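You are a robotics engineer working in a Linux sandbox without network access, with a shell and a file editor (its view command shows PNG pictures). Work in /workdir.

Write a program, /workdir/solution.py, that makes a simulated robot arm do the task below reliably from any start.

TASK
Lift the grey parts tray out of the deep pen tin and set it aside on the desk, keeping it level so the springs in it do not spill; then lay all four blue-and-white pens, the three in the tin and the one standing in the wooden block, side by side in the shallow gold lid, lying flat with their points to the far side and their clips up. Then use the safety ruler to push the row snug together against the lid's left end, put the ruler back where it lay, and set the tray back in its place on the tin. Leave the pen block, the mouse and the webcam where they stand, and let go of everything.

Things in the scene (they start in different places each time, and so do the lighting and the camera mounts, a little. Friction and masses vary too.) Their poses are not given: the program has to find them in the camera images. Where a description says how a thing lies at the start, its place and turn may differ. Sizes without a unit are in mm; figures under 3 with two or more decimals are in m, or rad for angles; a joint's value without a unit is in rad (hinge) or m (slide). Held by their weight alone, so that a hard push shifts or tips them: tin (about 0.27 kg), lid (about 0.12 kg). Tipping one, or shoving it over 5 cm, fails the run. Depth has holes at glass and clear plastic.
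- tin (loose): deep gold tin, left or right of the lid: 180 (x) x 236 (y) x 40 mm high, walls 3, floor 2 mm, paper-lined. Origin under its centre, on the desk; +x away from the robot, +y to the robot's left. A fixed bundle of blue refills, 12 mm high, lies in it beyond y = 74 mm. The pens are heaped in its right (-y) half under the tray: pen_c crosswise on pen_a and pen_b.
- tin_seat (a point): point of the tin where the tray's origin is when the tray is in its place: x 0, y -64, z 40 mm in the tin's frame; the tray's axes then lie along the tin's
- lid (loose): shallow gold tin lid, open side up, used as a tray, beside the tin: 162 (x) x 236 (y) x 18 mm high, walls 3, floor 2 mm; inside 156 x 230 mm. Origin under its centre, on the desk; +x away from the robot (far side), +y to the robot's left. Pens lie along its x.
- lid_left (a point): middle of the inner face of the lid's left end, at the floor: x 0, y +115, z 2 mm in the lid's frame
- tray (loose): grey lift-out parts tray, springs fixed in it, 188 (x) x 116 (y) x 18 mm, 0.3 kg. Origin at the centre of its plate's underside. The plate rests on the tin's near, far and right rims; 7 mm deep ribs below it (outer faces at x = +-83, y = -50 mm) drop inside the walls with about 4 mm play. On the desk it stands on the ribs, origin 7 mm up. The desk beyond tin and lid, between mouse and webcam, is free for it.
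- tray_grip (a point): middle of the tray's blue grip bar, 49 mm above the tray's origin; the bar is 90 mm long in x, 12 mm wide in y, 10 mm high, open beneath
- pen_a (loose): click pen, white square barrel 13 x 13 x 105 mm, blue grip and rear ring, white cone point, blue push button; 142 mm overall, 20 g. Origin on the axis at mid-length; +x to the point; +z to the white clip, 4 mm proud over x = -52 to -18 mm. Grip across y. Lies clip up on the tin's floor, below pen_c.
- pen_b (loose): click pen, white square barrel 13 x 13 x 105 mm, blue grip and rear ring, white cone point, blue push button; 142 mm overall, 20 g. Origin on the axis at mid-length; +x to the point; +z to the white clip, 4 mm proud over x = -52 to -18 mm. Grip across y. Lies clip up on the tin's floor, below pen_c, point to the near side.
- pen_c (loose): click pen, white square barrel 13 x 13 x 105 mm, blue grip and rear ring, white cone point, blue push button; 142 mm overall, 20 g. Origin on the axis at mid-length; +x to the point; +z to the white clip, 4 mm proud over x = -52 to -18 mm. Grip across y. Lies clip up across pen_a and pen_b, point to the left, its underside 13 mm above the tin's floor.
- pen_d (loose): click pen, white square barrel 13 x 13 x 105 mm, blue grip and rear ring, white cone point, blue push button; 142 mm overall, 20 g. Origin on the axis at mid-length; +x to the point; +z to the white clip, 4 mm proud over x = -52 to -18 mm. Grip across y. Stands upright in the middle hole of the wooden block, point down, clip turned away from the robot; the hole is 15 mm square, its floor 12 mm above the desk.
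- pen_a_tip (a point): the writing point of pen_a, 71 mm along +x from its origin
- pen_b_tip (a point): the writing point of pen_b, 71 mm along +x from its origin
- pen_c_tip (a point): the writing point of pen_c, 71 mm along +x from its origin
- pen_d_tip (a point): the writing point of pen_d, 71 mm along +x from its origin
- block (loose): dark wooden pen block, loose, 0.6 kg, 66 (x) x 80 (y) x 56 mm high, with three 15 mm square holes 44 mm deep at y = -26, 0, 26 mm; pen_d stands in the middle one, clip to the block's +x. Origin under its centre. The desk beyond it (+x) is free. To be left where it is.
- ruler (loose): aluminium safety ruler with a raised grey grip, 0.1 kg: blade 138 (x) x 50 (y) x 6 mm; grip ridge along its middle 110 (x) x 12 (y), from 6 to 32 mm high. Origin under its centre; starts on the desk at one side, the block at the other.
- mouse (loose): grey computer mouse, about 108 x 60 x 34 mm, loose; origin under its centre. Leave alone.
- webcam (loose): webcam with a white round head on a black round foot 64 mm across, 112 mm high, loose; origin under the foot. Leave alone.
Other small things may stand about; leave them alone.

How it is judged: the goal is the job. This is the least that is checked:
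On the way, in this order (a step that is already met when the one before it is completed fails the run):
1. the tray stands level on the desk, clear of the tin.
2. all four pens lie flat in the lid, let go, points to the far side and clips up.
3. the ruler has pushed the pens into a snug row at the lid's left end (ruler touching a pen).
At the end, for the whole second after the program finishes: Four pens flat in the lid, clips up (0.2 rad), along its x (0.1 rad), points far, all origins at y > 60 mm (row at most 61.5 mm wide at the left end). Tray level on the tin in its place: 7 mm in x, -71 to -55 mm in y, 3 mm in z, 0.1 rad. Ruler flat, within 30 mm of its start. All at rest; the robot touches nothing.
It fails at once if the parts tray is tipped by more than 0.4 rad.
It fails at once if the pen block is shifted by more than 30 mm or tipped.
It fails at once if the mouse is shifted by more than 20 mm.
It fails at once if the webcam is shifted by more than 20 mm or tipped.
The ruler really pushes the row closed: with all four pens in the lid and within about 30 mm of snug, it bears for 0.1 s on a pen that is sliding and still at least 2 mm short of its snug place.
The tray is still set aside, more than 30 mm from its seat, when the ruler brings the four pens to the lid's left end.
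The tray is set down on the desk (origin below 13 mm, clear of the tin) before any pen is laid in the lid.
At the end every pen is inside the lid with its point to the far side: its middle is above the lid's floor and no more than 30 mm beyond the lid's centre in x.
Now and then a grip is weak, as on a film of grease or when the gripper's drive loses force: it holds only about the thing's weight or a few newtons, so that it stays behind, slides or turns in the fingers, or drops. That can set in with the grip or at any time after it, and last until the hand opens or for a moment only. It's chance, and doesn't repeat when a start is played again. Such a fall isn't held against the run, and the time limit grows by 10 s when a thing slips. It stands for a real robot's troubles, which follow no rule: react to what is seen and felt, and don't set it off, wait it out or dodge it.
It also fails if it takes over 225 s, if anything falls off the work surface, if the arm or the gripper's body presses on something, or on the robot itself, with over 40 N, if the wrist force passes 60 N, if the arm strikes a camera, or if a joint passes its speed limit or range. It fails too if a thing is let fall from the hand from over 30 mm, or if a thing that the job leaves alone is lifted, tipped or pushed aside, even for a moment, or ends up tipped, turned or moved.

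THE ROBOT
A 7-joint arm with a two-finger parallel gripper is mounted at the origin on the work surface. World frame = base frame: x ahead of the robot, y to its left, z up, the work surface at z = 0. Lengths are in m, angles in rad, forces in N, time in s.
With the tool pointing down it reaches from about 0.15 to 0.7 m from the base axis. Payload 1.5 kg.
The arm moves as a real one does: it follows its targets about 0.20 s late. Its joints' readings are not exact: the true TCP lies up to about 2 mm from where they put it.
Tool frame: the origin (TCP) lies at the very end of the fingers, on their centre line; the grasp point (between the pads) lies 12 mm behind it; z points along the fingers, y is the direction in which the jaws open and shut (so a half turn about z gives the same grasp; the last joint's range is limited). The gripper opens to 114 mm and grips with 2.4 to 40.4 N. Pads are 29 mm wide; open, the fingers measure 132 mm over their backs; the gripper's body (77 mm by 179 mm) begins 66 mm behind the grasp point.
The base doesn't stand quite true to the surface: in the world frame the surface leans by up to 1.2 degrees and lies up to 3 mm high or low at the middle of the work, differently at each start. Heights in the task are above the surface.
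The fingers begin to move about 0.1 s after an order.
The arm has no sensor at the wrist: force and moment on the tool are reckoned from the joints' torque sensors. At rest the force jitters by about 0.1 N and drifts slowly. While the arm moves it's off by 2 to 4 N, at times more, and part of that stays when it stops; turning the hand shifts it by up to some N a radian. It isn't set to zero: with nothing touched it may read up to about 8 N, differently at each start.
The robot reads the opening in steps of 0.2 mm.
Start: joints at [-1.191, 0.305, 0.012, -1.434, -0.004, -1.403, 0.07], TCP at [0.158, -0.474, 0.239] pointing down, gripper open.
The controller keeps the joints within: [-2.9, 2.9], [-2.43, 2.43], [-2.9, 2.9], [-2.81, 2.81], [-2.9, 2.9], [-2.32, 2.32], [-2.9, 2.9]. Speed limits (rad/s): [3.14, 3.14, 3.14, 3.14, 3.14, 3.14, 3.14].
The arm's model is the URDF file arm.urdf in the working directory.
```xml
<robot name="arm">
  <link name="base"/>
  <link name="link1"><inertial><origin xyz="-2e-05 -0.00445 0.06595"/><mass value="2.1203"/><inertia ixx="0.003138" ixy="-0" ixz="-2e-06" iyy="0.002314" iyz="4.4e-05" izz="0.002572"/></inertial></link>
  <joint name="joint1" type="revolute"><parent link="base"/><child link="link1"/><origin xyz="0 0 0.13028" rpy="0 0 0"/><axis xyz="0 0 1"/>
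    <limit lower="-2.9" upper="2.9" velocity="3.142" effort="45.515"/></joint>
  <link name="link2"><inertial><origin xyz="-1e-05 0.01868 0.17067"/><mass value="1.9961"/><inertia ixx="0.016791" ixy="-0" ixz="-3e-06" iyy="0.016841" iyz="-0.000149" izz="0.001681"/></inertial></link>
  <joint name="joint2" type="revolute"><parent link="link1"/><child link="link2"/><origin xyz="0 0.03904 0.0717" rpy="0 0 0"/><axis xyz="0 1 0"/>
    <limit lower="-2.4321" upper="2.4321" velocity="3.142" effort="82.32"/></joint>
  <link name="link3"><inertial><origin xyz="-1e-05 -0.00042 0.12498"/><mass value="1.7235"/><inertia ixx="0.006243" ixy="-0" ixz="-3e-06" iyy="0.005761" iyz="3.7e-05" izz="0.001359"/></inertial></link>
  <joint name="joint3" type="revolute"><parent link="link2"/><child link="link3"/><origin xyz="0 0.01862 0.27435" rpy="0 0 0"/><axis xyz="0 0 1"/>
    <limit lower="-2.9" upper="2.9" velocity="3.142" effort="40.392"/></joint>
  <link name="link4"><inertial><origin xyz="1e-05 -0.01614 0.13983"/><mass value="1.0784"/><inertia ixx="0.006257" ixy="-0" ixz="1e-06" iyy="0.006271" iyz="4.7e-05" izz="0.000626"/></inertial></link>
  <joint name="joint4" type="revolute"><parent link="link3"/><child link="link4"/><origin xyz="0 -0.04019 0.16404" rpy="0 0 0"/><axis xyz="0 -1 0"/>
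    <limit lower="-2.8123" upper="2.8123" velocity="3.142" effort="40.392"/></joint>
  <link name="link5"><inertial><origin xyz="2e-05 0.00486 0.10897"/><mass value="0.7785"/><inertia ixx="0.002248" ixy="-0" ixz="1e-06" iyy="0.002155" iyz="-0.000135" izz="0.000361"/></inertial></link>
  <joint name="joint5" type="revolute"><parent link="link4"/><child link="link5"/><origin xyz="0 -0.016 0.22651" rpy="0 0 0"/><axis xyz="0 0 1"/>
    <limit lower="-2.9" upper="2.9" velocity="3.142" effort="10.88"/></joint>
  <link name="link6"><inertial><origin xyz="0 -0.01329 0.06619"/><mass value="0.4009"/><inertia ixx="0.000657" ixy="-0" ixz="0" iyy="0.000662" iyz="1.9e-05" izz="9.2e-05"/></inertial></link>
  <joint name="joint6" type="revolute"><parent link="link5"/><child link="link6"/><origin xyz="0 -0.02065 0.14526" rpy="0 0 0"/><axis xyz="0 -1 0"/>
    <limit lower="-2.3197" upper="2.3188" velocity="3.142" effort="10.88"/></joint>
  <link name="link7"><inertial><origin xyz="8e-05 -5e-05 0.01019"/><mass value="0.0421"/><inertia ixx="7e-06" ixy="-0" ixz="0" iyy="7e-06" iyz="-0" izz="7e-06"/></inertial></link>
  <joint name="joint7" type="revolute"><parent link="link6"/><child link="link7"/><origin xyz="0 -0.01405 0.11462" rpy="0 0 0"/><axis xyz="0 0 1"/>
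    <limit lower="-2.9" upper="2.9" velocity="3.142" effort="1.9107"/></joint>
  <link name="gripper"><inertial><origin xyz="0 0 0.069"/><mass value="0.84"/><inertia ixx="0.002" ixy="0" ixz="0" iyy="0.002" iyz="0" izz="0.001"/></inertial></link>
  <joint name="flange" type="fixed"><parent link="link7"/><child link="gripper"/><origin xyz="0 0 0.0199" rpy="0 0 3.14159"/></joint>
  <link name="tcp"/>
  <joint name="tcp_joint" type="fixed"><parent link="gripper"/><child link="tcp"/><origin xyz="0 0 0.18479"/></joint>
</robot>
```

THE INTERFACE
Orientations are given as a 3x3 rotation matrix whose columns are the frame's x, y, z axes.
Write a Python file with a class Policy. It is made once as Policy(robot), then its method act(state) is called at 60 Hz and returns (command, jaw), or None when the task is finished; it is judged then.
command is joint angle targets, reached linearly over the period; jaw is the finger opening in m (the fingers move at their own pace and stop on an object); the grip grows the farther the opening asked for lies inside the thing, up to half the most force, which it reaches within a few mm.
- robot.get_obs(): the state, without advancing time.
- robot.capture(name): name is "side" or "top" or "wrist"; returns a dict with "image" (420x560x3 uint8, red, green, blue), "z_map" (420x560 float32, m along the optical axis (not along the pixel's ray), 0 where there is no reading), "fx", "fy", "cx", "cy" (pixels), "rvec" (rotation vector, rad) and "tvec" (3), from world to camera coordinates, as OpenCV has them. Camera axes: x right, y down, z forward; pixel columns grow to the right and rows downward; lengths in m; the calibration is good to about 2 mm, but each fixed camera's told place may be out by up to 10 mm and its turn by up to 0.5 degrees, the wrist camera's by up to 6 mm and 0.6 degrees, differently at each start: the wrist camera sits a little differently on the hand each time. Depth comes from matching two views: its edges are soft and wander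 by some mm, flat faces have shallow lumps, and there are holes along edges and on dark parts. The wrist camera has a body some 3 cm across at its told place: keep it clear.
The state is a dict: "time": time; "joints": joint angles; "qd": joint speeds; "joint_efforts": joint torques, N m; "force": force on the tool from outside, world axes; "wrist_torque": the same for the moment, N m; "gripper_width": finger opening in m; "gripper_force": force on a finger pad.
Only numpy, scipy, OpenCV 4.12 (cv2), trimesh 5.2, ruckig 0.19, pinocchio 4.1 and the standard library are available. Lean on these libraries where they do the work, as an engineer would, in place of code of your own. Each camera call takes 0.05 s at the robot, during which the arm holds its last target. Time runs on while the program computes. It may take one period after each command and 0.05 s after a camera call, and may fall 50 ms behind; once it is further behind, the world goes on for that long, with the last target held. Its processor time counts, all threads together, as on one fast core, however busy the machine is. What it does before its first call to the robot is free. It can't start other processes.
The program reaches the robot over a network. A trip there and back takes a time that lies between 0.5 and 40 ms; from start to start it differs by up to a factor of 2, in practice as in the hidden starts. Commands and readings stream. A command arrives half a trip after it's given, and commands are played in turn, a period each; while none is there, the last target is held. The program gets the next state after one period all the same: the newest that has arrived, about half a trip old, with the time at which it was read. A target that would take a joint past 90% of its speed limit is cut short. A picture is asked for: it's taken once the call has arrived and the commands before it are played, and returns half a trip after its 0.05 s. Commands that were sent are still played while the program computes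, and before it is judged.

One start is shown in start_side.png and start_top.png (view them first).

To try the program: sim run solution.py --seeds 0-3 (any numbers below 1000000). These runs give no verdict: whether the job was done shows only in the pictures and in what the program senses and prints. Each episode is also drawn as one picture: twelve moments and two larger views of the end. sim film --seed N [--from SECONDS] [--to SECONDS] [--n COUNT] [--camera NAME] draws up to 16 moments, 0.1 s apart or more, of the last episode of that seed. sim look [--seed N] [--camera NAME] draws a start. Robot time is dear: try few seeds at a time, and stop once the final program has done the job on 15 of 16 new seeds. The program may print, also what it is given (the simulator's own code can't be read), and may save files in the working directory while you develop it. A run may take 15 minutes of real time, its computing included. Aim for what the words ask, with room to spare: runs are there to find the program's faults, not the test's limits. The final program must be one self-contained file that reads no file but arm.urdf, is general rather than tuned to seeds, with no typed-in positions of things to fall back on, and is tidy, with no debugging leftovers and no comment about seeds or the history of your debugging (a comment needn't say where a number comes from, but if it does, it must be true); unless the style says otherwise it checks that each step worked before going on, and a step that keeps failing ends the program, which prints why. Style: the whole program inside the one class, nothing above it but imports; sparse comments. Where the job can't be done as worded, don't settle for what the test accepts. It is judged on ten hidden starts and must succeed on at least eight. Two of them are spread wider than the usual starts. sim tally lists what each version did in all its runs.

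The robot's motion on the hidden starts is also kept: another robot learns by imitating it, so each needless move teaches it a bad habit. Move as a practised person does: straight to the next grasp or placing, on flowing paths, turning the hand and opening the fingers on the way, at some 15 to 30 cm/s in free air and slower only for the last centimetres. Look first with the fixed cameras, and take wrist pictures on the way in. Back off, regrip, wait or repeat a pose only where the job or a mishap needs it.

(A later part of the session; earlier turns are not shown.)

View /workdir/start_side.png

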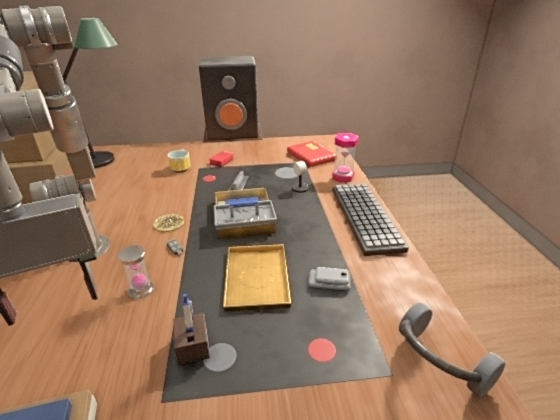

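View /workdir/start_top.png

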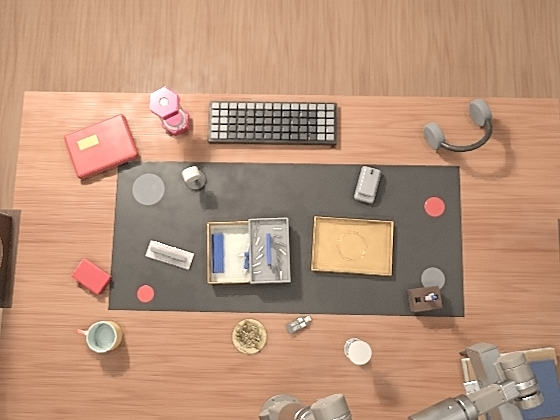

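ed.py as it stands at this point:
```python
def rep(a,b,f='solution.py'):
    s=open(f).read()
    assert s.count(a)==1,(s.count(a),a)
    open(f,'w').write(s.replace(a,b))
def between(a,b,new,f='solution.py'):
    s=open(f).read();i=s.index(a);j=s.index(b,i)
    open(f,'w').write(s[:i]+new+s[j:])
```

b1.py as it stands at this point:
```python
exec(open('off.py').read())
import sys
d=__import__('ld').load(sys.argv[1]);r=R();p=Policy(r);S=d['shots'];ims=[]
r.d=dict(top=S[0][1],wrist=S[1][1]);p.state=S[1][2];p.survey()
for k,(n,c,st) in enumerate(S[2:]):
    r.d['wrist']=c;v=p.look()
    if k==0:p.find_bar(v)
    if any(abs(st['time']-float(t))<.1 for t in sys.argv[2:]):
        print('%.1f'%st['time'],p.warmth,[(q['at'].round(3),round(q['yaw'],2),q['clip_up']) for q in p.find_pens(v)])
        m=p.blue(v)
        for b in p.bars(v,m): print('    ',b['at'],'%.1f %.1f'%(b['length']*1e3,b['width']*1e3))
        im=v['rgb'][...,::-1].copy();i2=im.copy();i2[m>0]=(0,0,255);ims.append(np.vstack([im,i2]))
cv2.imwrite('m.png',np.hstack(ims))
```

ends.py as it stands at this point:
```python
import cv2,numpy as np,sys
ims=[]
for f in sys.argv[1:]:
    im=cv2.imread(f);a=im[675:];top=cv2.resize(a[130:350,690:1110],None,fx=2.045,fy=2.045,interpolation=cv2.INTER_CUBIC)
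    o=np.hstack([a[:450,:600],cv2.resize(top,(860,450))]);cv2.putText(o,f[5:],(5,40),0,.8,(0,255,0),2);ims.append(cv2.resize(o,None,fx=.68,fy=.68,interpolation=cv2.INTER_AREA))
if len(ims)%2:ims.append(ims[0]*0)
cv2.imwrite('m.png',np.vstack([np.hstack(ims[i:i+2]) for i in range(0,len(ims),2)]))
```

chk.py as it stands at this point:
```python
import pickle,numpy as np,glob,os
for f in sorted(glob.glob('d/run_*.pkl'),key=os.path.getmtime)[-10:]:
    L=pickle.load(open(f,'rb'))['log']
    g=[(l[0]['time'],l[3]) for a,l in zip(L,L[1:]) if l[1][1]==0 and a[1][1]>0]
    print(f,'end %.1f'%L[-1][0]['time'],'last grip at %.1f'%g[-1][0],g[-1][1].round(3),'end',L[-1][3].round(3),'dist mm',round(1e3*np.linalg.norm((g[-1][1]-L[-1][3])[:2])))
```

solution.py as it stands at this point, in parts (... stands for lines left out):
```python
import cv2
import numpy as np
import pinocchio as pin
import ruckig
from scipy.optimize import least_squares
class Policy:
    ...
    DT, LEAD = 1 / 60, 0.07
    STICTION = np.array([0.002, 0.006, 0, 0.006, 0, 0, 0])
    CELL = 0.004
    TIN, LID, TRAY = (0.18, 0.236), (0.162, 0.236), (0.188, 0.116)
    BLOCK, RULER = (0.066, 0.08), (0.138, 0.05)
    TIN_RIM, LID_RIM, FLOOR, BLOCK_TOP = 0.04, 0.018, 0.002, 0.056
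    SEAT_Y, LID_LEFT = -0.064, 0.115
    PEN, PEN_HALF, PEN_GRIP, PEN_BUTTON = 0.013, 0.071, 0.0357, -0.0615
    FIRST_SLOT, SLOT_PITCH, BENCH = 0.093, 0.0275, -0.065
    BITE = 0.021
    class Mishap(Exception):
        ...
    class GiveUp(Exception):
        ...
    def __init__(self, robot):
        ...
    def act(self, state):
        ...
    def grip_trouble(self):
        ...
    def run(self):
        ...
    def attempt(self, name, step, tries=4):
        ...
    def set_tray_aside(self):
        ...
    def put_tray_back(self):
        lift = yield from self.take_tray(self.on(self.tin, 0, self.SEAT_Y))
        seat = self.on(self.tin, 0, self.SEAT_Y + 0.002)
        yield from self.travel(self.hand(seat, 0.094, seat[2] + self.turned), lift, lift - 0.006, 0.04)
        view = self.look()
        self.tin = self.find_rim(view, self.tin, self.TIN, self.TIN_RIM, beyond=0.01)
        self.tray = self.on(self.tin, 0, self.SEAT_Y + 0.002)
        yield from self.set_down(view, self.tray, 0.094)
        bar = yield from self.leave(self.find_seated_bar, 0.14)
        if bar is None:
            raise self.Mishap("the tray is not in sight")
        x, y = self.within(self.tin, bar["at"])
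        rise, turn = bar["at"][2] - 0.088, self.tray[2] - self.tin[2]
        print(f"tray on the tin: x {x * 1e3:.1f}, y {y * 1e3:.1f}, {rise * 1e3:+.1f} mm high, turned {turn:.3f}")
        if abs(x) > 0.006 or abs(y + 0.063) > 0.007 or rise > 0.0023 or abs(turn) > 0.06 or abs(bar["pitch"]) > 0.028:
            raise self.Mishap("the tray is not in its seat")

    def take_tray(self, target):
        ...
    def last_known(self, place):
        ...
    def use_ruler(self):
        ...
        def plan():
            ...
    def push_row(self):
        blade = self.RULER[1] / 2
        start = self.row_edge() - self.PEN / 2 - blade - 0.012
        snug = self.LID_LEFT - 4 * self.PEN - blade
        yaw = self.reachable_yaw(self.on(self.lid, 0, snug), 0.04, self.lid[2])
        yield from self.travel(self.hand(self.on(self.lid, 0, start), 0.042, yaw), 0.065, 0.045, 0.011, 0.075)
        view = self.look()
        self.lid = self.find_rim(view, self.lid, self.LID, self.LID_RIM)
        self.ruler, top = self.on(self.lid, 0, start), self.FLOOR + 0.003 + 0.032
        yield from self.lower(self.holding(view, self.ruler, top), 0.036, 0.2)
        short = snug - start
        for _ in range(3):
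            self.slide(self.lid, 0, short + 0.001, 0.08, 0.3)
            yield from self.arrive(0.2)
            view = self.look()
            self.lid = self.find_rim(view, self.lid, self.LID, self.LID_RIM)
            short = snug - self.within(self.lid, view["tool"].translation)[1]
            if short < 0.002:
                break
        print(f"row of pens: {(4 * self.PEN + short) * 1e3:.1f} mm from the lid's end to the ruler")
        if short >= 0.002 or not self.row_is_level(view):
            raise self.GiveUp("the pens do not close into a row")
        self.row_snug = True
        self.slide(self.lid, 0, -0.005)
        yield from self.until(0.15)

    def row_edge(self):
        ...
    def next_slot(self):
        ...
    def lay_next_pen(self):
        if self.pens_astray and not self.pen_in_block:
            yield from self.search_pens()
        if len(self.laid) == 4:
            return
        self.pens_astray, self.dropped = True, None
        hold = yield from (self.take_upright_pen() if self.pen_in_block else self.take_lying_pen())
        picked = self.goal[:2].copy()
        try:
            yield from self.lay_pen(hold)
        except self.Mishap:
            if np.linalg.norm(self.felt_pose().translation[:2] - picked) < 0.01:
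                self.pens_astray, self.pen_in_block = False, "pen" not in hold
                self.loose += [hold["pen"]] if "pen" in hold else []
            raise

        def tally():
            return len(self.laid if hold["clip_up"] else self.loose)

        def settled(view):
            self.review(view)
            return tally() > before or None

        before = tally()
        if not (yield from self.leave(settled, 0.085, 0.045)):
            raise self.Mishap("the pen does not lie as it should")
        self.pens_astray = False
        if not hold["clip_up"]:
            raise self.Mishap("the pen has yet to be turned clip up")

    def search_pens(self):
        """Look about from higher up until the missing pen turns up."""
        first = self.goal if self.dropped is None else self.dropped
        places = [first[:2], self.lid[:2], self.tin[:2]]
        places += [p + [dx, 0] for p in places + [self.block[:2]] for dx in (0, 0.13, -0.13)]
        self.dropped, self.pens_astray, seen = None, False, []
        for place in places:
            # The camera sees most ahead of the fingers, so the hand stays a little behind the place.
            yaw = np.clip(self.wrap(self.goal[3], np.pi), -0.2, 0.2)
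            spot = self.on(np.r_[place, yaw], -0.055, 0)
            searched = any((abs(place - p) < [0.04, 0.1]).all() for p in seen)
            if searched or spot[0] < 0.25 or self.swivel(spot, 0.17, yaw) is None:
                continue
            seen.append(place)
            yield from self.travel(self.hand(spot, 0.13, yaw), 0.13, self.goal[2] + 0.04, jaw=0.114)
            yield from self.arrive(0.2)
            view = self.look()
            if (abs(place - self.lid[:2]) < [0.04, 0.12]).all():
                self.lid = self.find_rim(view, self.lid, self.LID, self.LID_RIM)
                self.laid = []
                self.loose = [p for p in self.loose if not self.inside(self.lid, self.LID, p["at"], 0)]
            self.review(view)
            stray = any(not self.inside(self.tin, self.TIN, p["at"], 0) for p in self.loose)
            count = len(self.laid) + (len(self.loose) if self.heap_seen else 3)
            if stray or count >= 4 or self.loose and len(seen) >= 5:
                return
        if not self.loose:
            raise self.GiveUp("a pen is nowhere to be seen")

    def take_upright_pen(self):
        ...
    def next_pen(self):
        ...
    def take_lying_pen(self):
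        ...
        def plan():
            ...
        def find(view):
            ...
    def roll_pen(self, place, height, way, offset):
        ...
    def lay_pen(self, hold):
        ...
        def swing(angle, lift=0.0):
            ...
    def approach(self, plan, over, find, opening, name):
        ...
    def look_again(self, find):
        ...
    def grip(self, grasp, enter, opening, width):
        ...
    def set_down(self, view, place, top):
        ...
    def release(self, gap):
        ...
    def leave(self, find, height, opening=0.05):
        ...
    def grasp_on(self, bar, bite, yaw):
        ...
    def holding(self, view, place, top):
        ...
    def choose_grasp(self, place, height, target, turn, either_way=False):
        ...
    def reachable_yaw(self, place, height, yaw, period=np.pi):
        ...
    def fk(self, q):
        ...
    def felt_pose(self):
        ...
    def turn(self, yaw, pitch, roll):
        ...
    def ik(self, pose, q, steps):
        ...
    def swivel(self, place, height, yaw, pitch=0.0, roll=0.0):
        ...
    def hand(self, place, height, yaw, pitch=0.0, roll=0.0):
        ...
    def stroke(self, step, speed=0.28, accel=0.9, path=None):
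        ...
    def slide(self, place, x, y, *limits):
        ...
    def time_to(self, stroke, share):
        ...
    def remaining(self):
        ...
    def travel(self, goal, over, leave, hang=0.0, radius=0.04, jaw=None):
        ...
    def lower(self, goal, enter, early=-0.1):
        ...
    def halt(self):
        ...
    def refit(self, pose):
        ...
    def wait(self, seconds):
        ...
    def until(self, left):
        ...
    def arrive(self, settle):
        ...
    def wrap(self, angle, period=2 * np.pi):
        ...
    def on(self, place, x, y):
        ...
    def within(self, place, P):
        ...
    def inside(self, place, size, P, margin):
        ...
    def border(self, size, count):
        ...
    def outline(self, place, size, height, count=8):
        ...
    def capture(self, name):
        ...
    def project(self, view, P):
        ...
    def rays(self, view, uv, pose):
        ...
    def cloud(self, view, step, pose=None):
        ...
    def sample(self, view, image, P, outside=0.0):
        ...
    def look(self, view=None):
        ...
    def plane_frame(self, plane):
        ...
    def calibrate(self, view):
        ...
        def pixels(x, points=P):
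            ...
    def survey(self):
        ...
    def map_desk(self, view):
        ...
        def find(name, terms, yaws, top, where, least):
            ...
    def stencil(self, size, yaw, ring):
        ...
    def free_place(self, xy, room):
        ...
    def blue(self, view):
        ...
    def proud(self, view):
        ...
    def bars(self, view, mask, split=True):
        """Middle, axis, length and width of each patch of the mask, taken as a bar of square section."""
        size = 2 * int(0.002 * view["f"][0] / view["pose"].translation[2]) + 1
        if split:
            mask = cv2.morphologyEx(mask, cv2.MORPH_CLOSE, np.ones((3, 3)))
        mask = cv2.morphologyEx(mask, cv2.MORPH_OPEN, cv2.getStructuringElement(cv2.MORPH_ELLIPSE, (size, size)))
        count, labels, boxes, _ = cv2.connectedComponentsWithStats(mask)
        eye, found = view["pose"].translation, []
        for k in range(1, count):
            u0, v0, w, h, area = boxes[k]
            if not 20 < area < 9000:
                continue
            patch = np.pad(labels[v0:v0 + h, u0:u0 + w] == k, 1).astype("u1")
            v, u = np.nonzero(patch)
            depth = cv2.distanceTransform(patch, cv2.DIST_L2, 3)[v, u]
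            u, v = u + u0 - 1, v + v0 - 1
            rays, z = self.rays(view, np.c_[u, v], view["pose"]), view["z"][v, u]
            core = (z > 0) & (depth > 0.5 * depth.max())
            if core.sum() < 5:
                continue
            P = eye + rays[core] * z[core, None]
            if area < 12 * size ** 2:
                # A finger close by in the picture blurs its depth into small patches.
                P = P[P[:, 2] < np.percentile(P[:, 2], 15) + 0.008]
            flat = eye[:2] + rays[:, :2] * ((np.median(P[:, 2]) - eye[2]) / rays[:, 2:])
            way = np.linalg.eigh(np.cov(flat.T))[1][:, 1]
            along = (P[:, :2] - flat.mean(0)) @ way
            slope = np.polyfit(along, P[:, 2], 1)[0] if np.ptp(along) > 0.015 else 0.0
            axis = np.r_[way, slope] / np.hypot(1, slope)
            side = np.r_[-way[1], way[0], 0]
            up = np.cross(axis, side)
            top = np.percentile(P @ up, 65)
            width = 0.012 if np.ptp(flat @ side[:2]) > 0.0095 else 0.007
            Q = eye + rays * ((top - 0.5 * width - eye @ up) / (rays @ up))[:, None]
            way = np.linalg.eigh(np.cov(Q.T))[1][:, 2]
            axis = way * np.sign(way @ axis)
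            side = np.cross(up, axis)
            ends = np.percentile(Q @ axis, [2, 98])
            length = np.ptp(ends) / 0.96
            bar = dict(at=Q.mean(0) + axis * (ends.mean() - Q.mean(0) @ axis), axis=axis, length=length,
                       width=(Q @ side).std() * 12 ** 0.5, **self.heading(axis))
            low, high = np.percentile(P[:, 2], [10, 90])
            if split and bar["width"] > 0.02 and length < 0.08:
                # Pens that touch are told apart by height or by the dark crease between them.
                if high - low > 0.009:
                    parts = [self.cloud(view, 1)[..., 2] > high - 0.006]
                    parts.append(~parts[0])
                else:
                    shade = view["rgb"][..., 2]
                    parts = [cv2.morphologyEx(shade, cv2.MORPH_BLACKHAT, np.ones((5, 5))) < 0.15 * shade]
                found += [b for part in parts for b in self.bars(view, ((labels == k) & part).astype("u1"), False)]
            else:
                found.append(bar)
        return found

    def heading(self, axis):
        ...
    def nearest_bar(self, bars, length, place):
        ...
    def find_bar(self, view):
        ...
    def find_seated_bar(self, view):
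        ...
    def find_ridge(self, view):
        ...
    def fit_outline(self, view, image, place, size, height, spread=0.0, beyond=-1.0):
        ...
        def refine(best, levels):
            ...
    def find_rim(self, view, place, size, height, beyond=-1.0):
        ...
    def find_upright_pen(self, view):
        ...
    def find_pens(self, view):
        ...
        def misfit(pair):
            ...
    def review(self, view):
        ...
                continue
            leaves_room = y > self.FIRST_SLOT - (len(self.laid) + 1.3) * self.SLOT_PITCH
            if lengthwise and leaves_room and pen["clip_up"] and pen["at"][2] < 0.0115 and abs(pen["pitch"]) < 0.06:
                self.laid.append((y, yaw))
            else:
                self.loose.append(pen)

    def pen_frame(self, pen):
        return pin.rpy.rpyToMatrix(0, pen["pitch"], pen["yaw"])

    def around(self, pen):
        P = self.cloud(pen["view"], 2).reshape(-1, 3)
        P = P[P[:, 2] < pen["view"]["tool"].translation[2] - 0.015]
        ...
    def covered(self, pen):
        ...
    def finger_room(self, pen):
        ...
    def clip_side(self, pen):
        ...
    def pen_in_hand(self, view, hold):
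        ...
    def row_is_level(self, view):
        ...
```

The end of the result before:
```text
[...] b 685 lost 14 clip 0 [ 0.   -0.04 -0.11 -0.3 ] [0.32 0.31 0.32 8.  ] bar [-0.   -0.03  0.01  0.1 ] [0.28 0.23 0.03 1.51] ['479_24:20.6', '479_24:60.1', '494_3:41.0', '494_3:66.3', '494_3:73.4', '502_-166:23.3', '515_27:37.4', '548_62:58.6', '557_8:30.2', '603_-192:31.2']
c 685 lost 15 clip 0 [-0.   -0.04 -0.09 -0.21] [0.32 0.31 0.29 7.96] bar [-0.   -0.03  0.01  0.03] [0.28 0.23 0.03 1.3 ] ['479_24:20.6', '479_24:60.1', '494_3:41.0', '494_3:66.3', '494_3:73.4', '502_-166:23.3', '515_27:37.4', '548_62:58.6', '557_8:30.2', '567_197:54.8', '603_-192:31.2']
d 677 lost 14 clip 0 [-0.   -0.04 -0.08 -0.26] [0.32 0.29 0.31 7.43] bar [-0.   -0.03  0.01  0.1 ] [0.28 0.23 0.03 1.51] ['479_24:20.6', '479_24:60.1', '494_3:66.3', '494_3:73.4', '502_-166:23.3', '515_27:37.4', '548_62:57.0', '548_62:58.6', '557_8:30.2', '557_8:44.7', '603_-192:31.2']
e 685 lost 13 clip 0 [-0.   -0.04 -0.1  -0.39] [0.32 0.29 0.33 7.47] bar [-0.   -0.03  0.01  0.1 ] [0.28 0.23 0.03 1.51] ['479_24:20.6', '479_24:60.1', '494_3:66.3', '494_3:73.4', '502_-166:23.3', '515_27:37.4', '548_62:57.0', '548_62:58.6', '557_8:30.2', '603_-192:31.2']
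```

```bash
cd /workdir && cat > e8.py <<'E'
from ed import *
rep('''            along = (P[:, :2] - flat.mean(0)) @ way
            slope = np.polyfit(along, P[:, 2], 1)[0] if np.ptp(along) > 0.015 else 0.0
''','''            along = (P[:, :2] - flat.mean(0)) @ way
            slope = np.polyfit(along, P[:, 2], 1)[0] if np.ptp(flat @ way) > 0.026 and np.ptp(along) > 0.015 else 0.0
''')
rep('''            self.review(view)
            return tally() > before or None
''','''            self.review(view)
            if hold["clip_up"] and tally() == before:
                self.confirm_by_depth(view, self.within(self.lid, self.goal)[1])
            return tally() > before or None
''')
rep("        if len(self.laid) == 4:","        if len(self.laid) >= 4:")
rep('''            view = self.look()
            if (abs(place - self.lid[:2])''','''            view, doubted = self.look(), []
            if (abs(place - self.lid[:2])''')
rep('''                self.laid = []
                self.loose = [p for p in self.loose if not self.inside(self.lid, self.LID, p["at"], 0)]
            self.review(view)
''','''                doubted, self.laid = self.laid, []
                self.loose = [p for p in self.loose if not self.inside(self.lid, self.LID, p["at"], 0)]
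            self.review(view)
            for y, _ in doubted:
                self.confirm_by_depth(view, y)
''')
rep('''    def pen_frame(self, pen):''','''    def confirm_by_depth(self, view, slot):
        """Count a pen that was laid in this slot and is not told by its colours, if its shape lies flat there."""
        strays = [self.within(self.lid, p["at"])[1] for p in self.loose if self.inside(self.lid, self.LID, p["at"], 0)]
        if any(abs(y - slot) < 0.012 for y in strays + [y for y, _ in self.laid]):
            return
        P = self.cloud(view, 2).reshape(-1, 3)
        x, y = self.within(self.lid, P).T
        heights = P[(abs(x) < 0.045) & (abs(y - slot) < 0.003) & (P[:, 2] < 0.05), 2]
        if len(heights) > 30 and np.mean(abs(heights - 0.0155) < 0.004) > 0.85:
            self.laid.append((slot, 0.0))

    def pen_frame(self, pen):''')
E
python3 e8.py; awk 'length>120' solution.py; cat > b4.py <<'E'
exec(open('off.py').read())
import os
pos=[];neg=[]
for f in sorted(glob.glob('d/run_*.pkl'),key=os.path.getmtime)[-16:]:
    d=__import__('ld').load(f);r=R();p=Policy(r);S=d['shots']
    r.d=dict(top=S[0][1],wrist=S[1][1]);p.state=S[1][2];p.survey()
    for k,(n,c,st) in enumerate(S[2:]):
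        r.d['wrist']=c;v=p.look();t=v['tool'].translation
        if k==0:p.find_bar(v)
        if not p.inside(p.lid,p.LID,t,0):continue
        p.lid=p.find_rim(v,p.lid,p.LID,.018)
        if st['gripper_width']<.03:continue
        y=p.within(p.lid,t)[1]
        for q in p.find_pens(v):
            if abs(p.within(p.lid,q['at'])[1]-y)<.004:
                p.laid=[];p.confirm_by_depth(v,y);(pos if q['at'][2]<.0115 else neg).append(len(p.laid))
                p.laid=[];p.confirm_by_depth(v,y-.0275);neg.append(len(p.laid))
print(len(pos),sum(pos),len(neg),sum(neg))
E
python3 b4.py; python3 b1.py d/run_506_165.pkl 18.2 19.2 21.9 29.4 2>&1| tail -3; sed -i 's/p.warmth,//' b1.py;python3 b1.py d/run_506_165.pkl 18.2 19.2 21.9 29.4 | grep -v "^  " | cut -c1-300
```

```text
73 72 81 0
    print('%.1f'%st['time'],p.warmth,[(q['at'].round(3),round(q['yaw'],2),q['clip_up']) for q in p.find_pens(v)])
                            ^^^^^^^^
AttributeError: 'Policy' object has no attribute 'warmth'
18.2 [(array([0.494, 0.02 , 0.009]), np.float64(-0.02), np.True_), (array([0.491, 0.148, 0.009]), np.float64(3.14), np.True_)]
19.2 [(array([0.494, 0.189, 0.022]), np.float64(1.6), np.True_), (array([0.494, 0.02 , 0.009]), np.float64(-0.02), np.True_), (array([0.492, 0.149, 0.009]), np.float64(-3.14), np.True_), (array([0.498, 0.217, 0.008]), np.float64(-0.07), np.True_)]
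21.9 [(array([0.5  , 0.216, 0.009]), np.float64(-0.06), np.True_), (array([0.496, 0.185, 0.022]), np.float64(1.6), np.True_), (array([0.494, 0.147, 0.009]), np.float64(3.13), np.True_)]
29.4 [(array([ 0.49 , -0.008,  0.009]), np.float64(-0.01), np.True_), (array([0.492, 0.02 , 0.009]), np.float64(-0.01), np.True_)]
```

```bash
cd /workdir && sim run solution.py --seeds 2000,3000-3007 > f3.txt; grep -v ": ok" f3.txt | cut -c1-150; sim tally | tail -1
```

```text
seed 2000: ran (57.58 s, 0.27 s of it while the program computed)
  peaks (forces smoothed over 0.04 s; joint_speed as a share of its limit): {'wrist_N': 4.64, 'joint_speed': 0.81}
  printed:
    row of pens: 52.1 mm from the lid's end to the ruler
    tray on the tin: x -0.1, y -64.0, -0.2 mm high, turned -0.005
    Done.
seed 3000: ran (61.46 s, 0.26 s of it while the program computed)
  peaks (forces smoothed over 0.04 s; joint_speed as a share of its limit): {'wrist_N': 4.87, 'joint_speed': 0.45}
  printed:
     21.6 s  laying a pen: it slipped out of the fingers
    row of pens: 52.1 mm from the lid's end to the ruler
    tray on the tin: x -0.2, y -63.5, -0.7 mm high, turned -0.003
    Done.
seed 3001: ran (58.59 s, 0.57 s of it while the program computed)
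  peaks (forces smoothed over 0.04 s; joint_speed as a share of its limit): {'wrist_N': 4.51, 'joint_speed': 0.56}
  printed:
    row of pens: 51.3 mm from the lid's end to the ruler
    tray on the tin: x -1.7, y -64.1, -0.9 mm high, turned 0.003
    Done.
seed 3002: ran (55.09 s, 0.26 s of it while the program computed)
  peaks (forces smoothed over 0.04 s; joint_speed as a share of its limit): {'wrist_N': 4.11, 'joint_speed': 0.67}
  printed:
    row of pens: 52.0 mm from the lid's end to the ruler
    tray on the tin: x -0.8, y -61.8, -0.1 mm high, turned -0.004
    Done.
seed 3003: ran (66.32 s, 0.44 s of it while the program computed)
  peaks (forces smoothed over 0.04 s; joint_speed as a share of its limit): {'wrist_N': 4.8, 'joint_speed': 0.52}
  printed:
      4.2 s  setting the tray aside: it slipped out of the fingers
     30.1 s  laying a pen: the grip went weak
    row of pens: 52.1 mm from the lid's end to the ruler
    tray on the tin: x -0.2, y -61.3, -0.3 mm high, turned -0.003
    Done.
seed 3004: ran (60.72 s, 0.41 s of it while the program computed)
  peaks (forces smoothed over 0.04 s; joint_speed as a share of its limit): {'wrist_N': 5.17, 'joint_speed': 0.6}
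  printed:
    row of pens: 52.1 mm from the lid's end to the ruler
    tray on the tin: x 0.1, y -63.1, -0.3 mm high, turned -0.001
    Done.
seed 3005: ran (58.3 s, 0.48 s of it while the program computed)
  peaks (forces smoothed over 0.04 s; joint_speed as a share of its limit): {'wrist_N': 5.9, 'joint_speed': 0.59}
  printed:
    row of pens: 52.3 mm from the lid's end to the ruler
    tray on the tin: x -1.8, y -62.0, +0.0 mm high, turned -0.004
    Done.
seed 3006: ran (59.95 s, 0.42 s of it while the program computed)
  peaks (forces smoothed over 0.04 s; joint_speed as a share of its limit): {'wrist_N': 17.94, 'joint_speed': 0.59}
  printed:
     20.7 s  laying a pen: the grip went weak
    row of pens: 51.4 mm from the lid's end to the ruler
    tray on the tin: x -0.0, y -62.1, -0.5 mm high, turned 0.008
    Done.
seed 3007: ran (55.9 s, 0.47 s of it while the program computed)
  peaks (forces smoothed over 0.04 s; joint_speed as a share of its limit): {'wrist_N': 4.77, 'joint_speed': 0.54}
  printed:
    row of pens: 51.9 mm from the lid's end to the ruler
    tray on the tin: x -0.6, y -62.8, -0.6 mm high, turned 0.000
    Done.
seed 2000 drawn, picture: /workdir/pics/film_103_2000.png
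seed 3000 drawn, picture: /workdir/pics/film_103_3000.png
seed 3001 drawn, picture: /workdir/pics/film_103_3001.png
seed 3002 drawn, picture: /workdir/pics/film_103_3002.png
seed 3003 drawn, picture: /workdir/pics/film_103_3003.png
seed 3004 drawn, picture: /workdir/pics/film_103_3004.png
seed 3005 drawn, picture: /workdir/pics/film_103_3005.png
seed 3006 drawn, picture: /workdir/pics/film_103_3006.png
seed 3007 drawn, picture: /workdir/pics/film_103_3007.png
9 run
version 20, solution.py as it stands: 9 runs, on seeds 2000,3000-3007; peak wrist force 18 N, highest fall 5 mm, largest shift of a thing to be left alone 2 mm
```

```bash
cd /workdir && python3 ends.py pics/film_103_300*.png; cp m.png m3.png; sim run solution.py --seeds 3008-3015 > f4.txt; grep -v ": ok" f4.txt | cut -c1-150; sim tally | tail -1; python3 ends.py $(grep -o "pics/film.*png" f4.txt)
```

View /workdir/m3.png

View /workdir/m.png

```text
seed 3008: ran (60.57 s, 0.48 s of it while the program computed)
  peaks (forces smoothed over 0.04 s; joint_speed as a share of its limit): {'wrist_N': 5.22, 'joint_speed': 0.51}
  printed:
    row of pens: 51.9 mm from the lid's end to the ruler
    tray on the tin: x 0.3, y -61.6, -0.6 mm high, turned 0.001
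    Done.
seed 3009: ran (63.13 s, 0.33 s of it while the program computed)
  peaks (forces smoothed over 0.04 s; joint_speed as a share of its limit): {'wrist_N': 5.0, 'joint_speed': 0.63}
  printed:
    row of pens: 51.5 mm from the lid's end to the ruler
    tray on the tin: x -1.7, y -61.3, -0.4 mm high, turned -0.000
    Done.
seed 3010: ran (62.88 s, 0.42 s of it while the program computed)
  peaks (forces smoothed over 0.04 s; joint_speed as a share of its limit): {'wrist_N': 16.47, 'joint_speed': 0.54}
  printed:
     32.6 s  laying a pen: the grip went weak
    row of pens: 50.7 mm from the lid's end to the ruler
    tray on the tin: x -0.4, y -63.5, -0.6 mm high, turned 0.002
    Done.
seed 3011: ran (63.03 s, 0.26 s of it while the program computed)
  peaks (forces smoothed over 0.04 s; joint_speed as a share of its limit): {'wrist_N': 15.87, 'joint_speed': 0.48}
  printed:
     20.9 s  laying a pen: the grip went weak
    row of pens: 51.6 mm from the lid's end to the ruler
    tray on the tin: x -1.3, y -64.1, -0.3 mm high, turned -0.007
    Done.
seed 3012: ran (55.98 s, 0.4 s of it while the program computed)
  peaks (forces smoothed over 0.04 s; joint_speed as a share of its limit): {'wrist_N': 4.92, 'joint_speed': 0.66}
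  printed:
    row of pens: 52.5 mm from the lid's end to the ruler
    tray on the tin: x -0.6, y -63.2, -0.6 mm high, turned -0.015
    Done.
seed 3013: ran (58.71 s, 0.4 s of it while the program computed)
  peaks (forces smoothed over 0.04 s; joint_speed as a share of its limit): {'wrist_N': 4.93, 'joint_speed': 0.68}
  printed:
    row of pens: 51.7 mm from the lid's end to the ruler
    tray on the tin: x 1.0, y -62.7, -0.6 mm high, turned 0.005
    Done.
seed 3014: ran (56.95 s, 0.42 s of it while the program computed)
  peaks (forces smoothed over 0.04 s; joint_speed as a share of its limit): {'wrist_N': 4.79, 'joint_speed': 0.55}
  printed:
    row of pens: 50.9 mm from the lid's end to the ruler
    tray on the tin: x -2.7, y -63.0, -0.7 mm high, turned -0.006
    Done.
seed 3015: ran (61.86 s, 0.41 s of it while the program computed)
  peaks (forces smoothed over 0.04 s; joint_speed as a share of its limit): {'wrist_N': 5.02, 'joint_speed': 0.64}
  printed:
    row of pens: 51.6 mm from the lid's end to the ruler
    tray on the tin: x -0.6, y -62.3, -0.2 mm high, turned -0.011
    Done.
seed 3008 drawn, picture: /workdir/pics/film_111_3008.png
seed 3009 drawn, picture: /workdir/pics/film_111_3009.png
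seed 3010 drawn, picture: /workdir/pics/film_111_3010.png
seed 3011 drawn, picture: /workdir/pics/film_111_3011.png
seed 3012 drawn, picture: /workdir/pics/film_111_3012.png
seed 3013 drawn, picture: /workdir/pics/film_111_3013.png
seed 3014 drawn, picture: /workdir/pics/film_111_3014.png
seed 3015 drawn, picture: /workdir/pics/film_111_3015.png
8 run
version 20, solution.py as it stands: 17 runs, on seeds 2000,3000-3015; peak wrist force 18 N, highest fall 5 mm, largest shift of a thing to be left alone 2 mm
```

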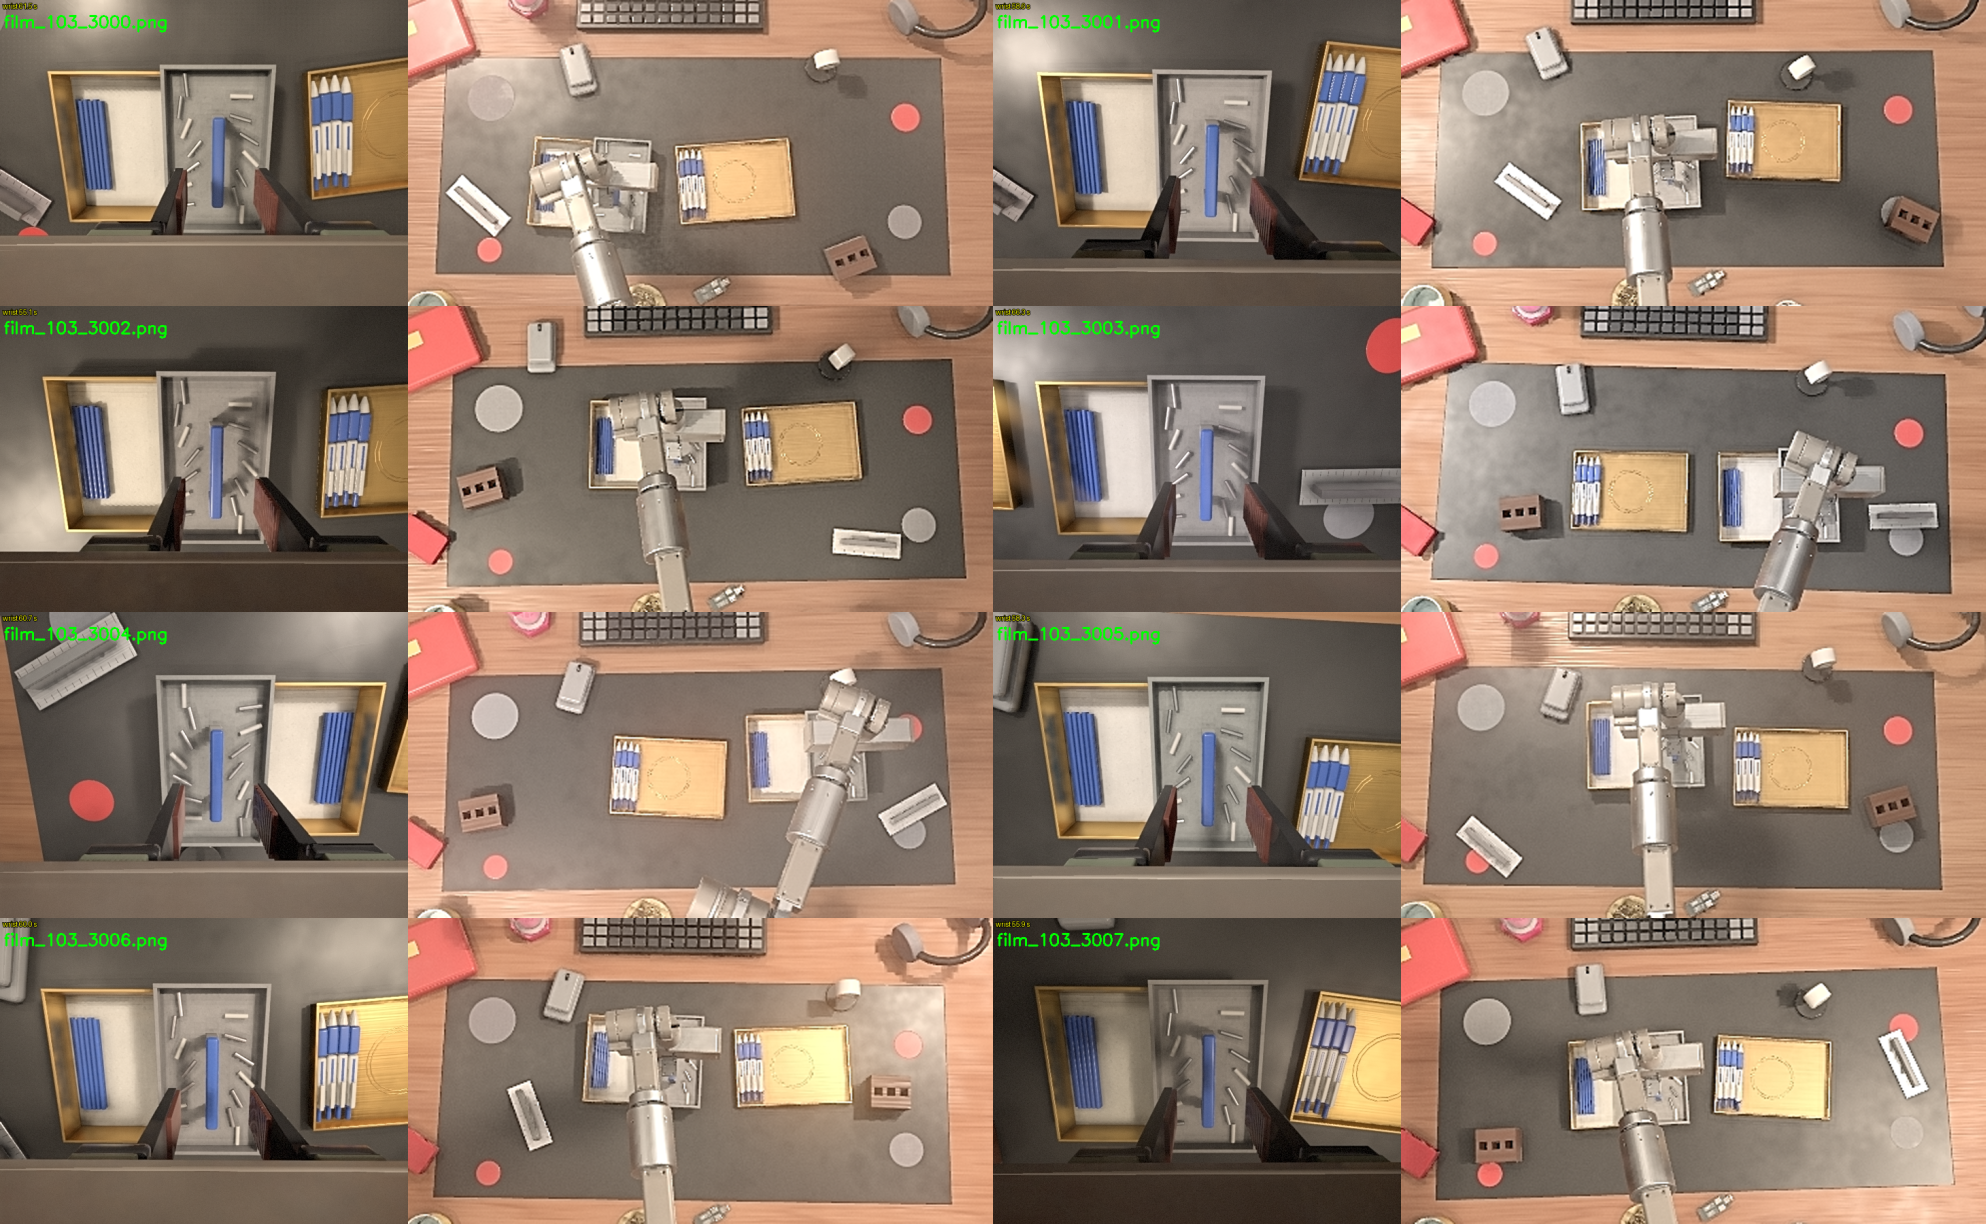

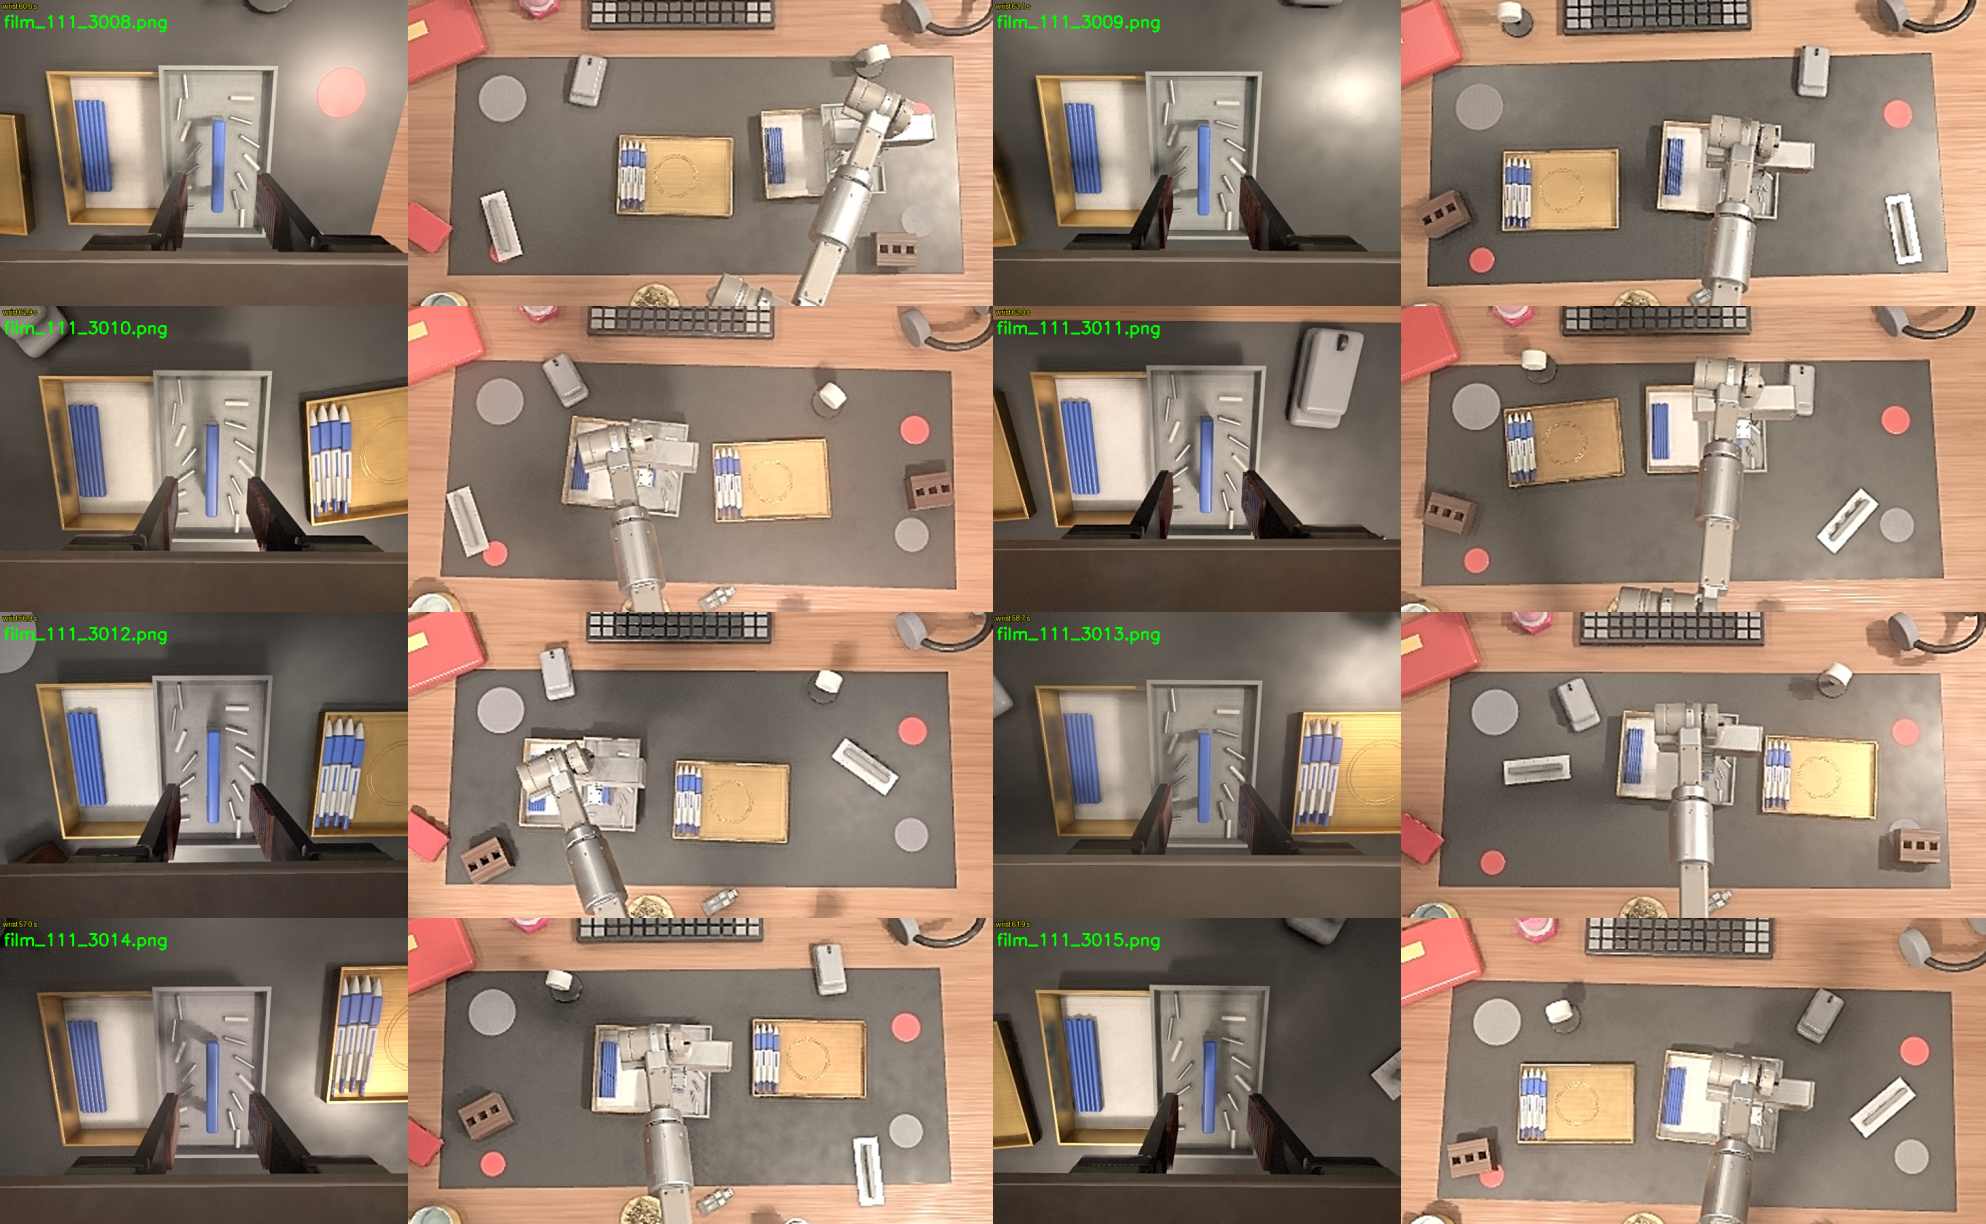

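```bash
cd /workdir && python3 -m pyflakes solution.py; grep -n -i -E "dbg|seed|debug|open\(|warmth" solution.py; grep -n -E "^[^ ]" solution.py; grep -n "print(" solution.py | cut -c1-110; sim tally | tail -6
```

```text
1:import cv2
2:import numpy as np
3:import pinocchio as pin
4:import ruckig
5:from scipy.optimize import least_squares
8:class Policy:
59:            print("Stopped:", why)
97:        print("Done.")
103:                print(f"{self.state['time']:5.1f} s  {name}: ok")
106:                print(f"{self.state['time']:5.1f} s  {name}: {mishap}")
135:        print(f"tray on the tin: x {x * 1e3:.1f}, y {y * 1e3:.1f}, {rise * 1e3:+.1f} mm high, turned {turn
197:        print(f"row of pens: {(4 * self.PEN + short) * 1e3:.1f} mm from the lid's end to the ruler")
350:        print(f"{self.state['time']:5.1f} s  rolling a pen over")
version 15, dev.py: 4 runs, on seeds 0,7,21,46; peak wrist force 14 N, highest fall 53 mm, largest shift of a thing to be left alone 2 mm
version 16, solution.py: 8 runs, on seeds 1000-1007; peak wrist force 20 N, highest fall 15 mm, largest shift of a thing to be left alone 1 mm
version 17, dev.py: 1 runs, on seeds 1005; peak wrist force 19 N, highest fall 0 mm, largest shift of a thing to be left alone 0 mm
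version 18, solution.py: 8 runs, on seeds 2000-2007; peak wrist force 31 N, highest fall 5 mm, largest shift of a thing to be left alone 2 mm
version 19, dev.py: 1 runs, on seeds 2000; peak wrist force 5 N, highest fall 6 mm, largest shift of a thing to be left alone 0 mm
version 20, solution.py as it stands: 17 runs, on seeds 2000,3000-3015; peak wrist force 18 N, highest fall 5 mm, largest shift of a thing to be left alone 2 mm
```

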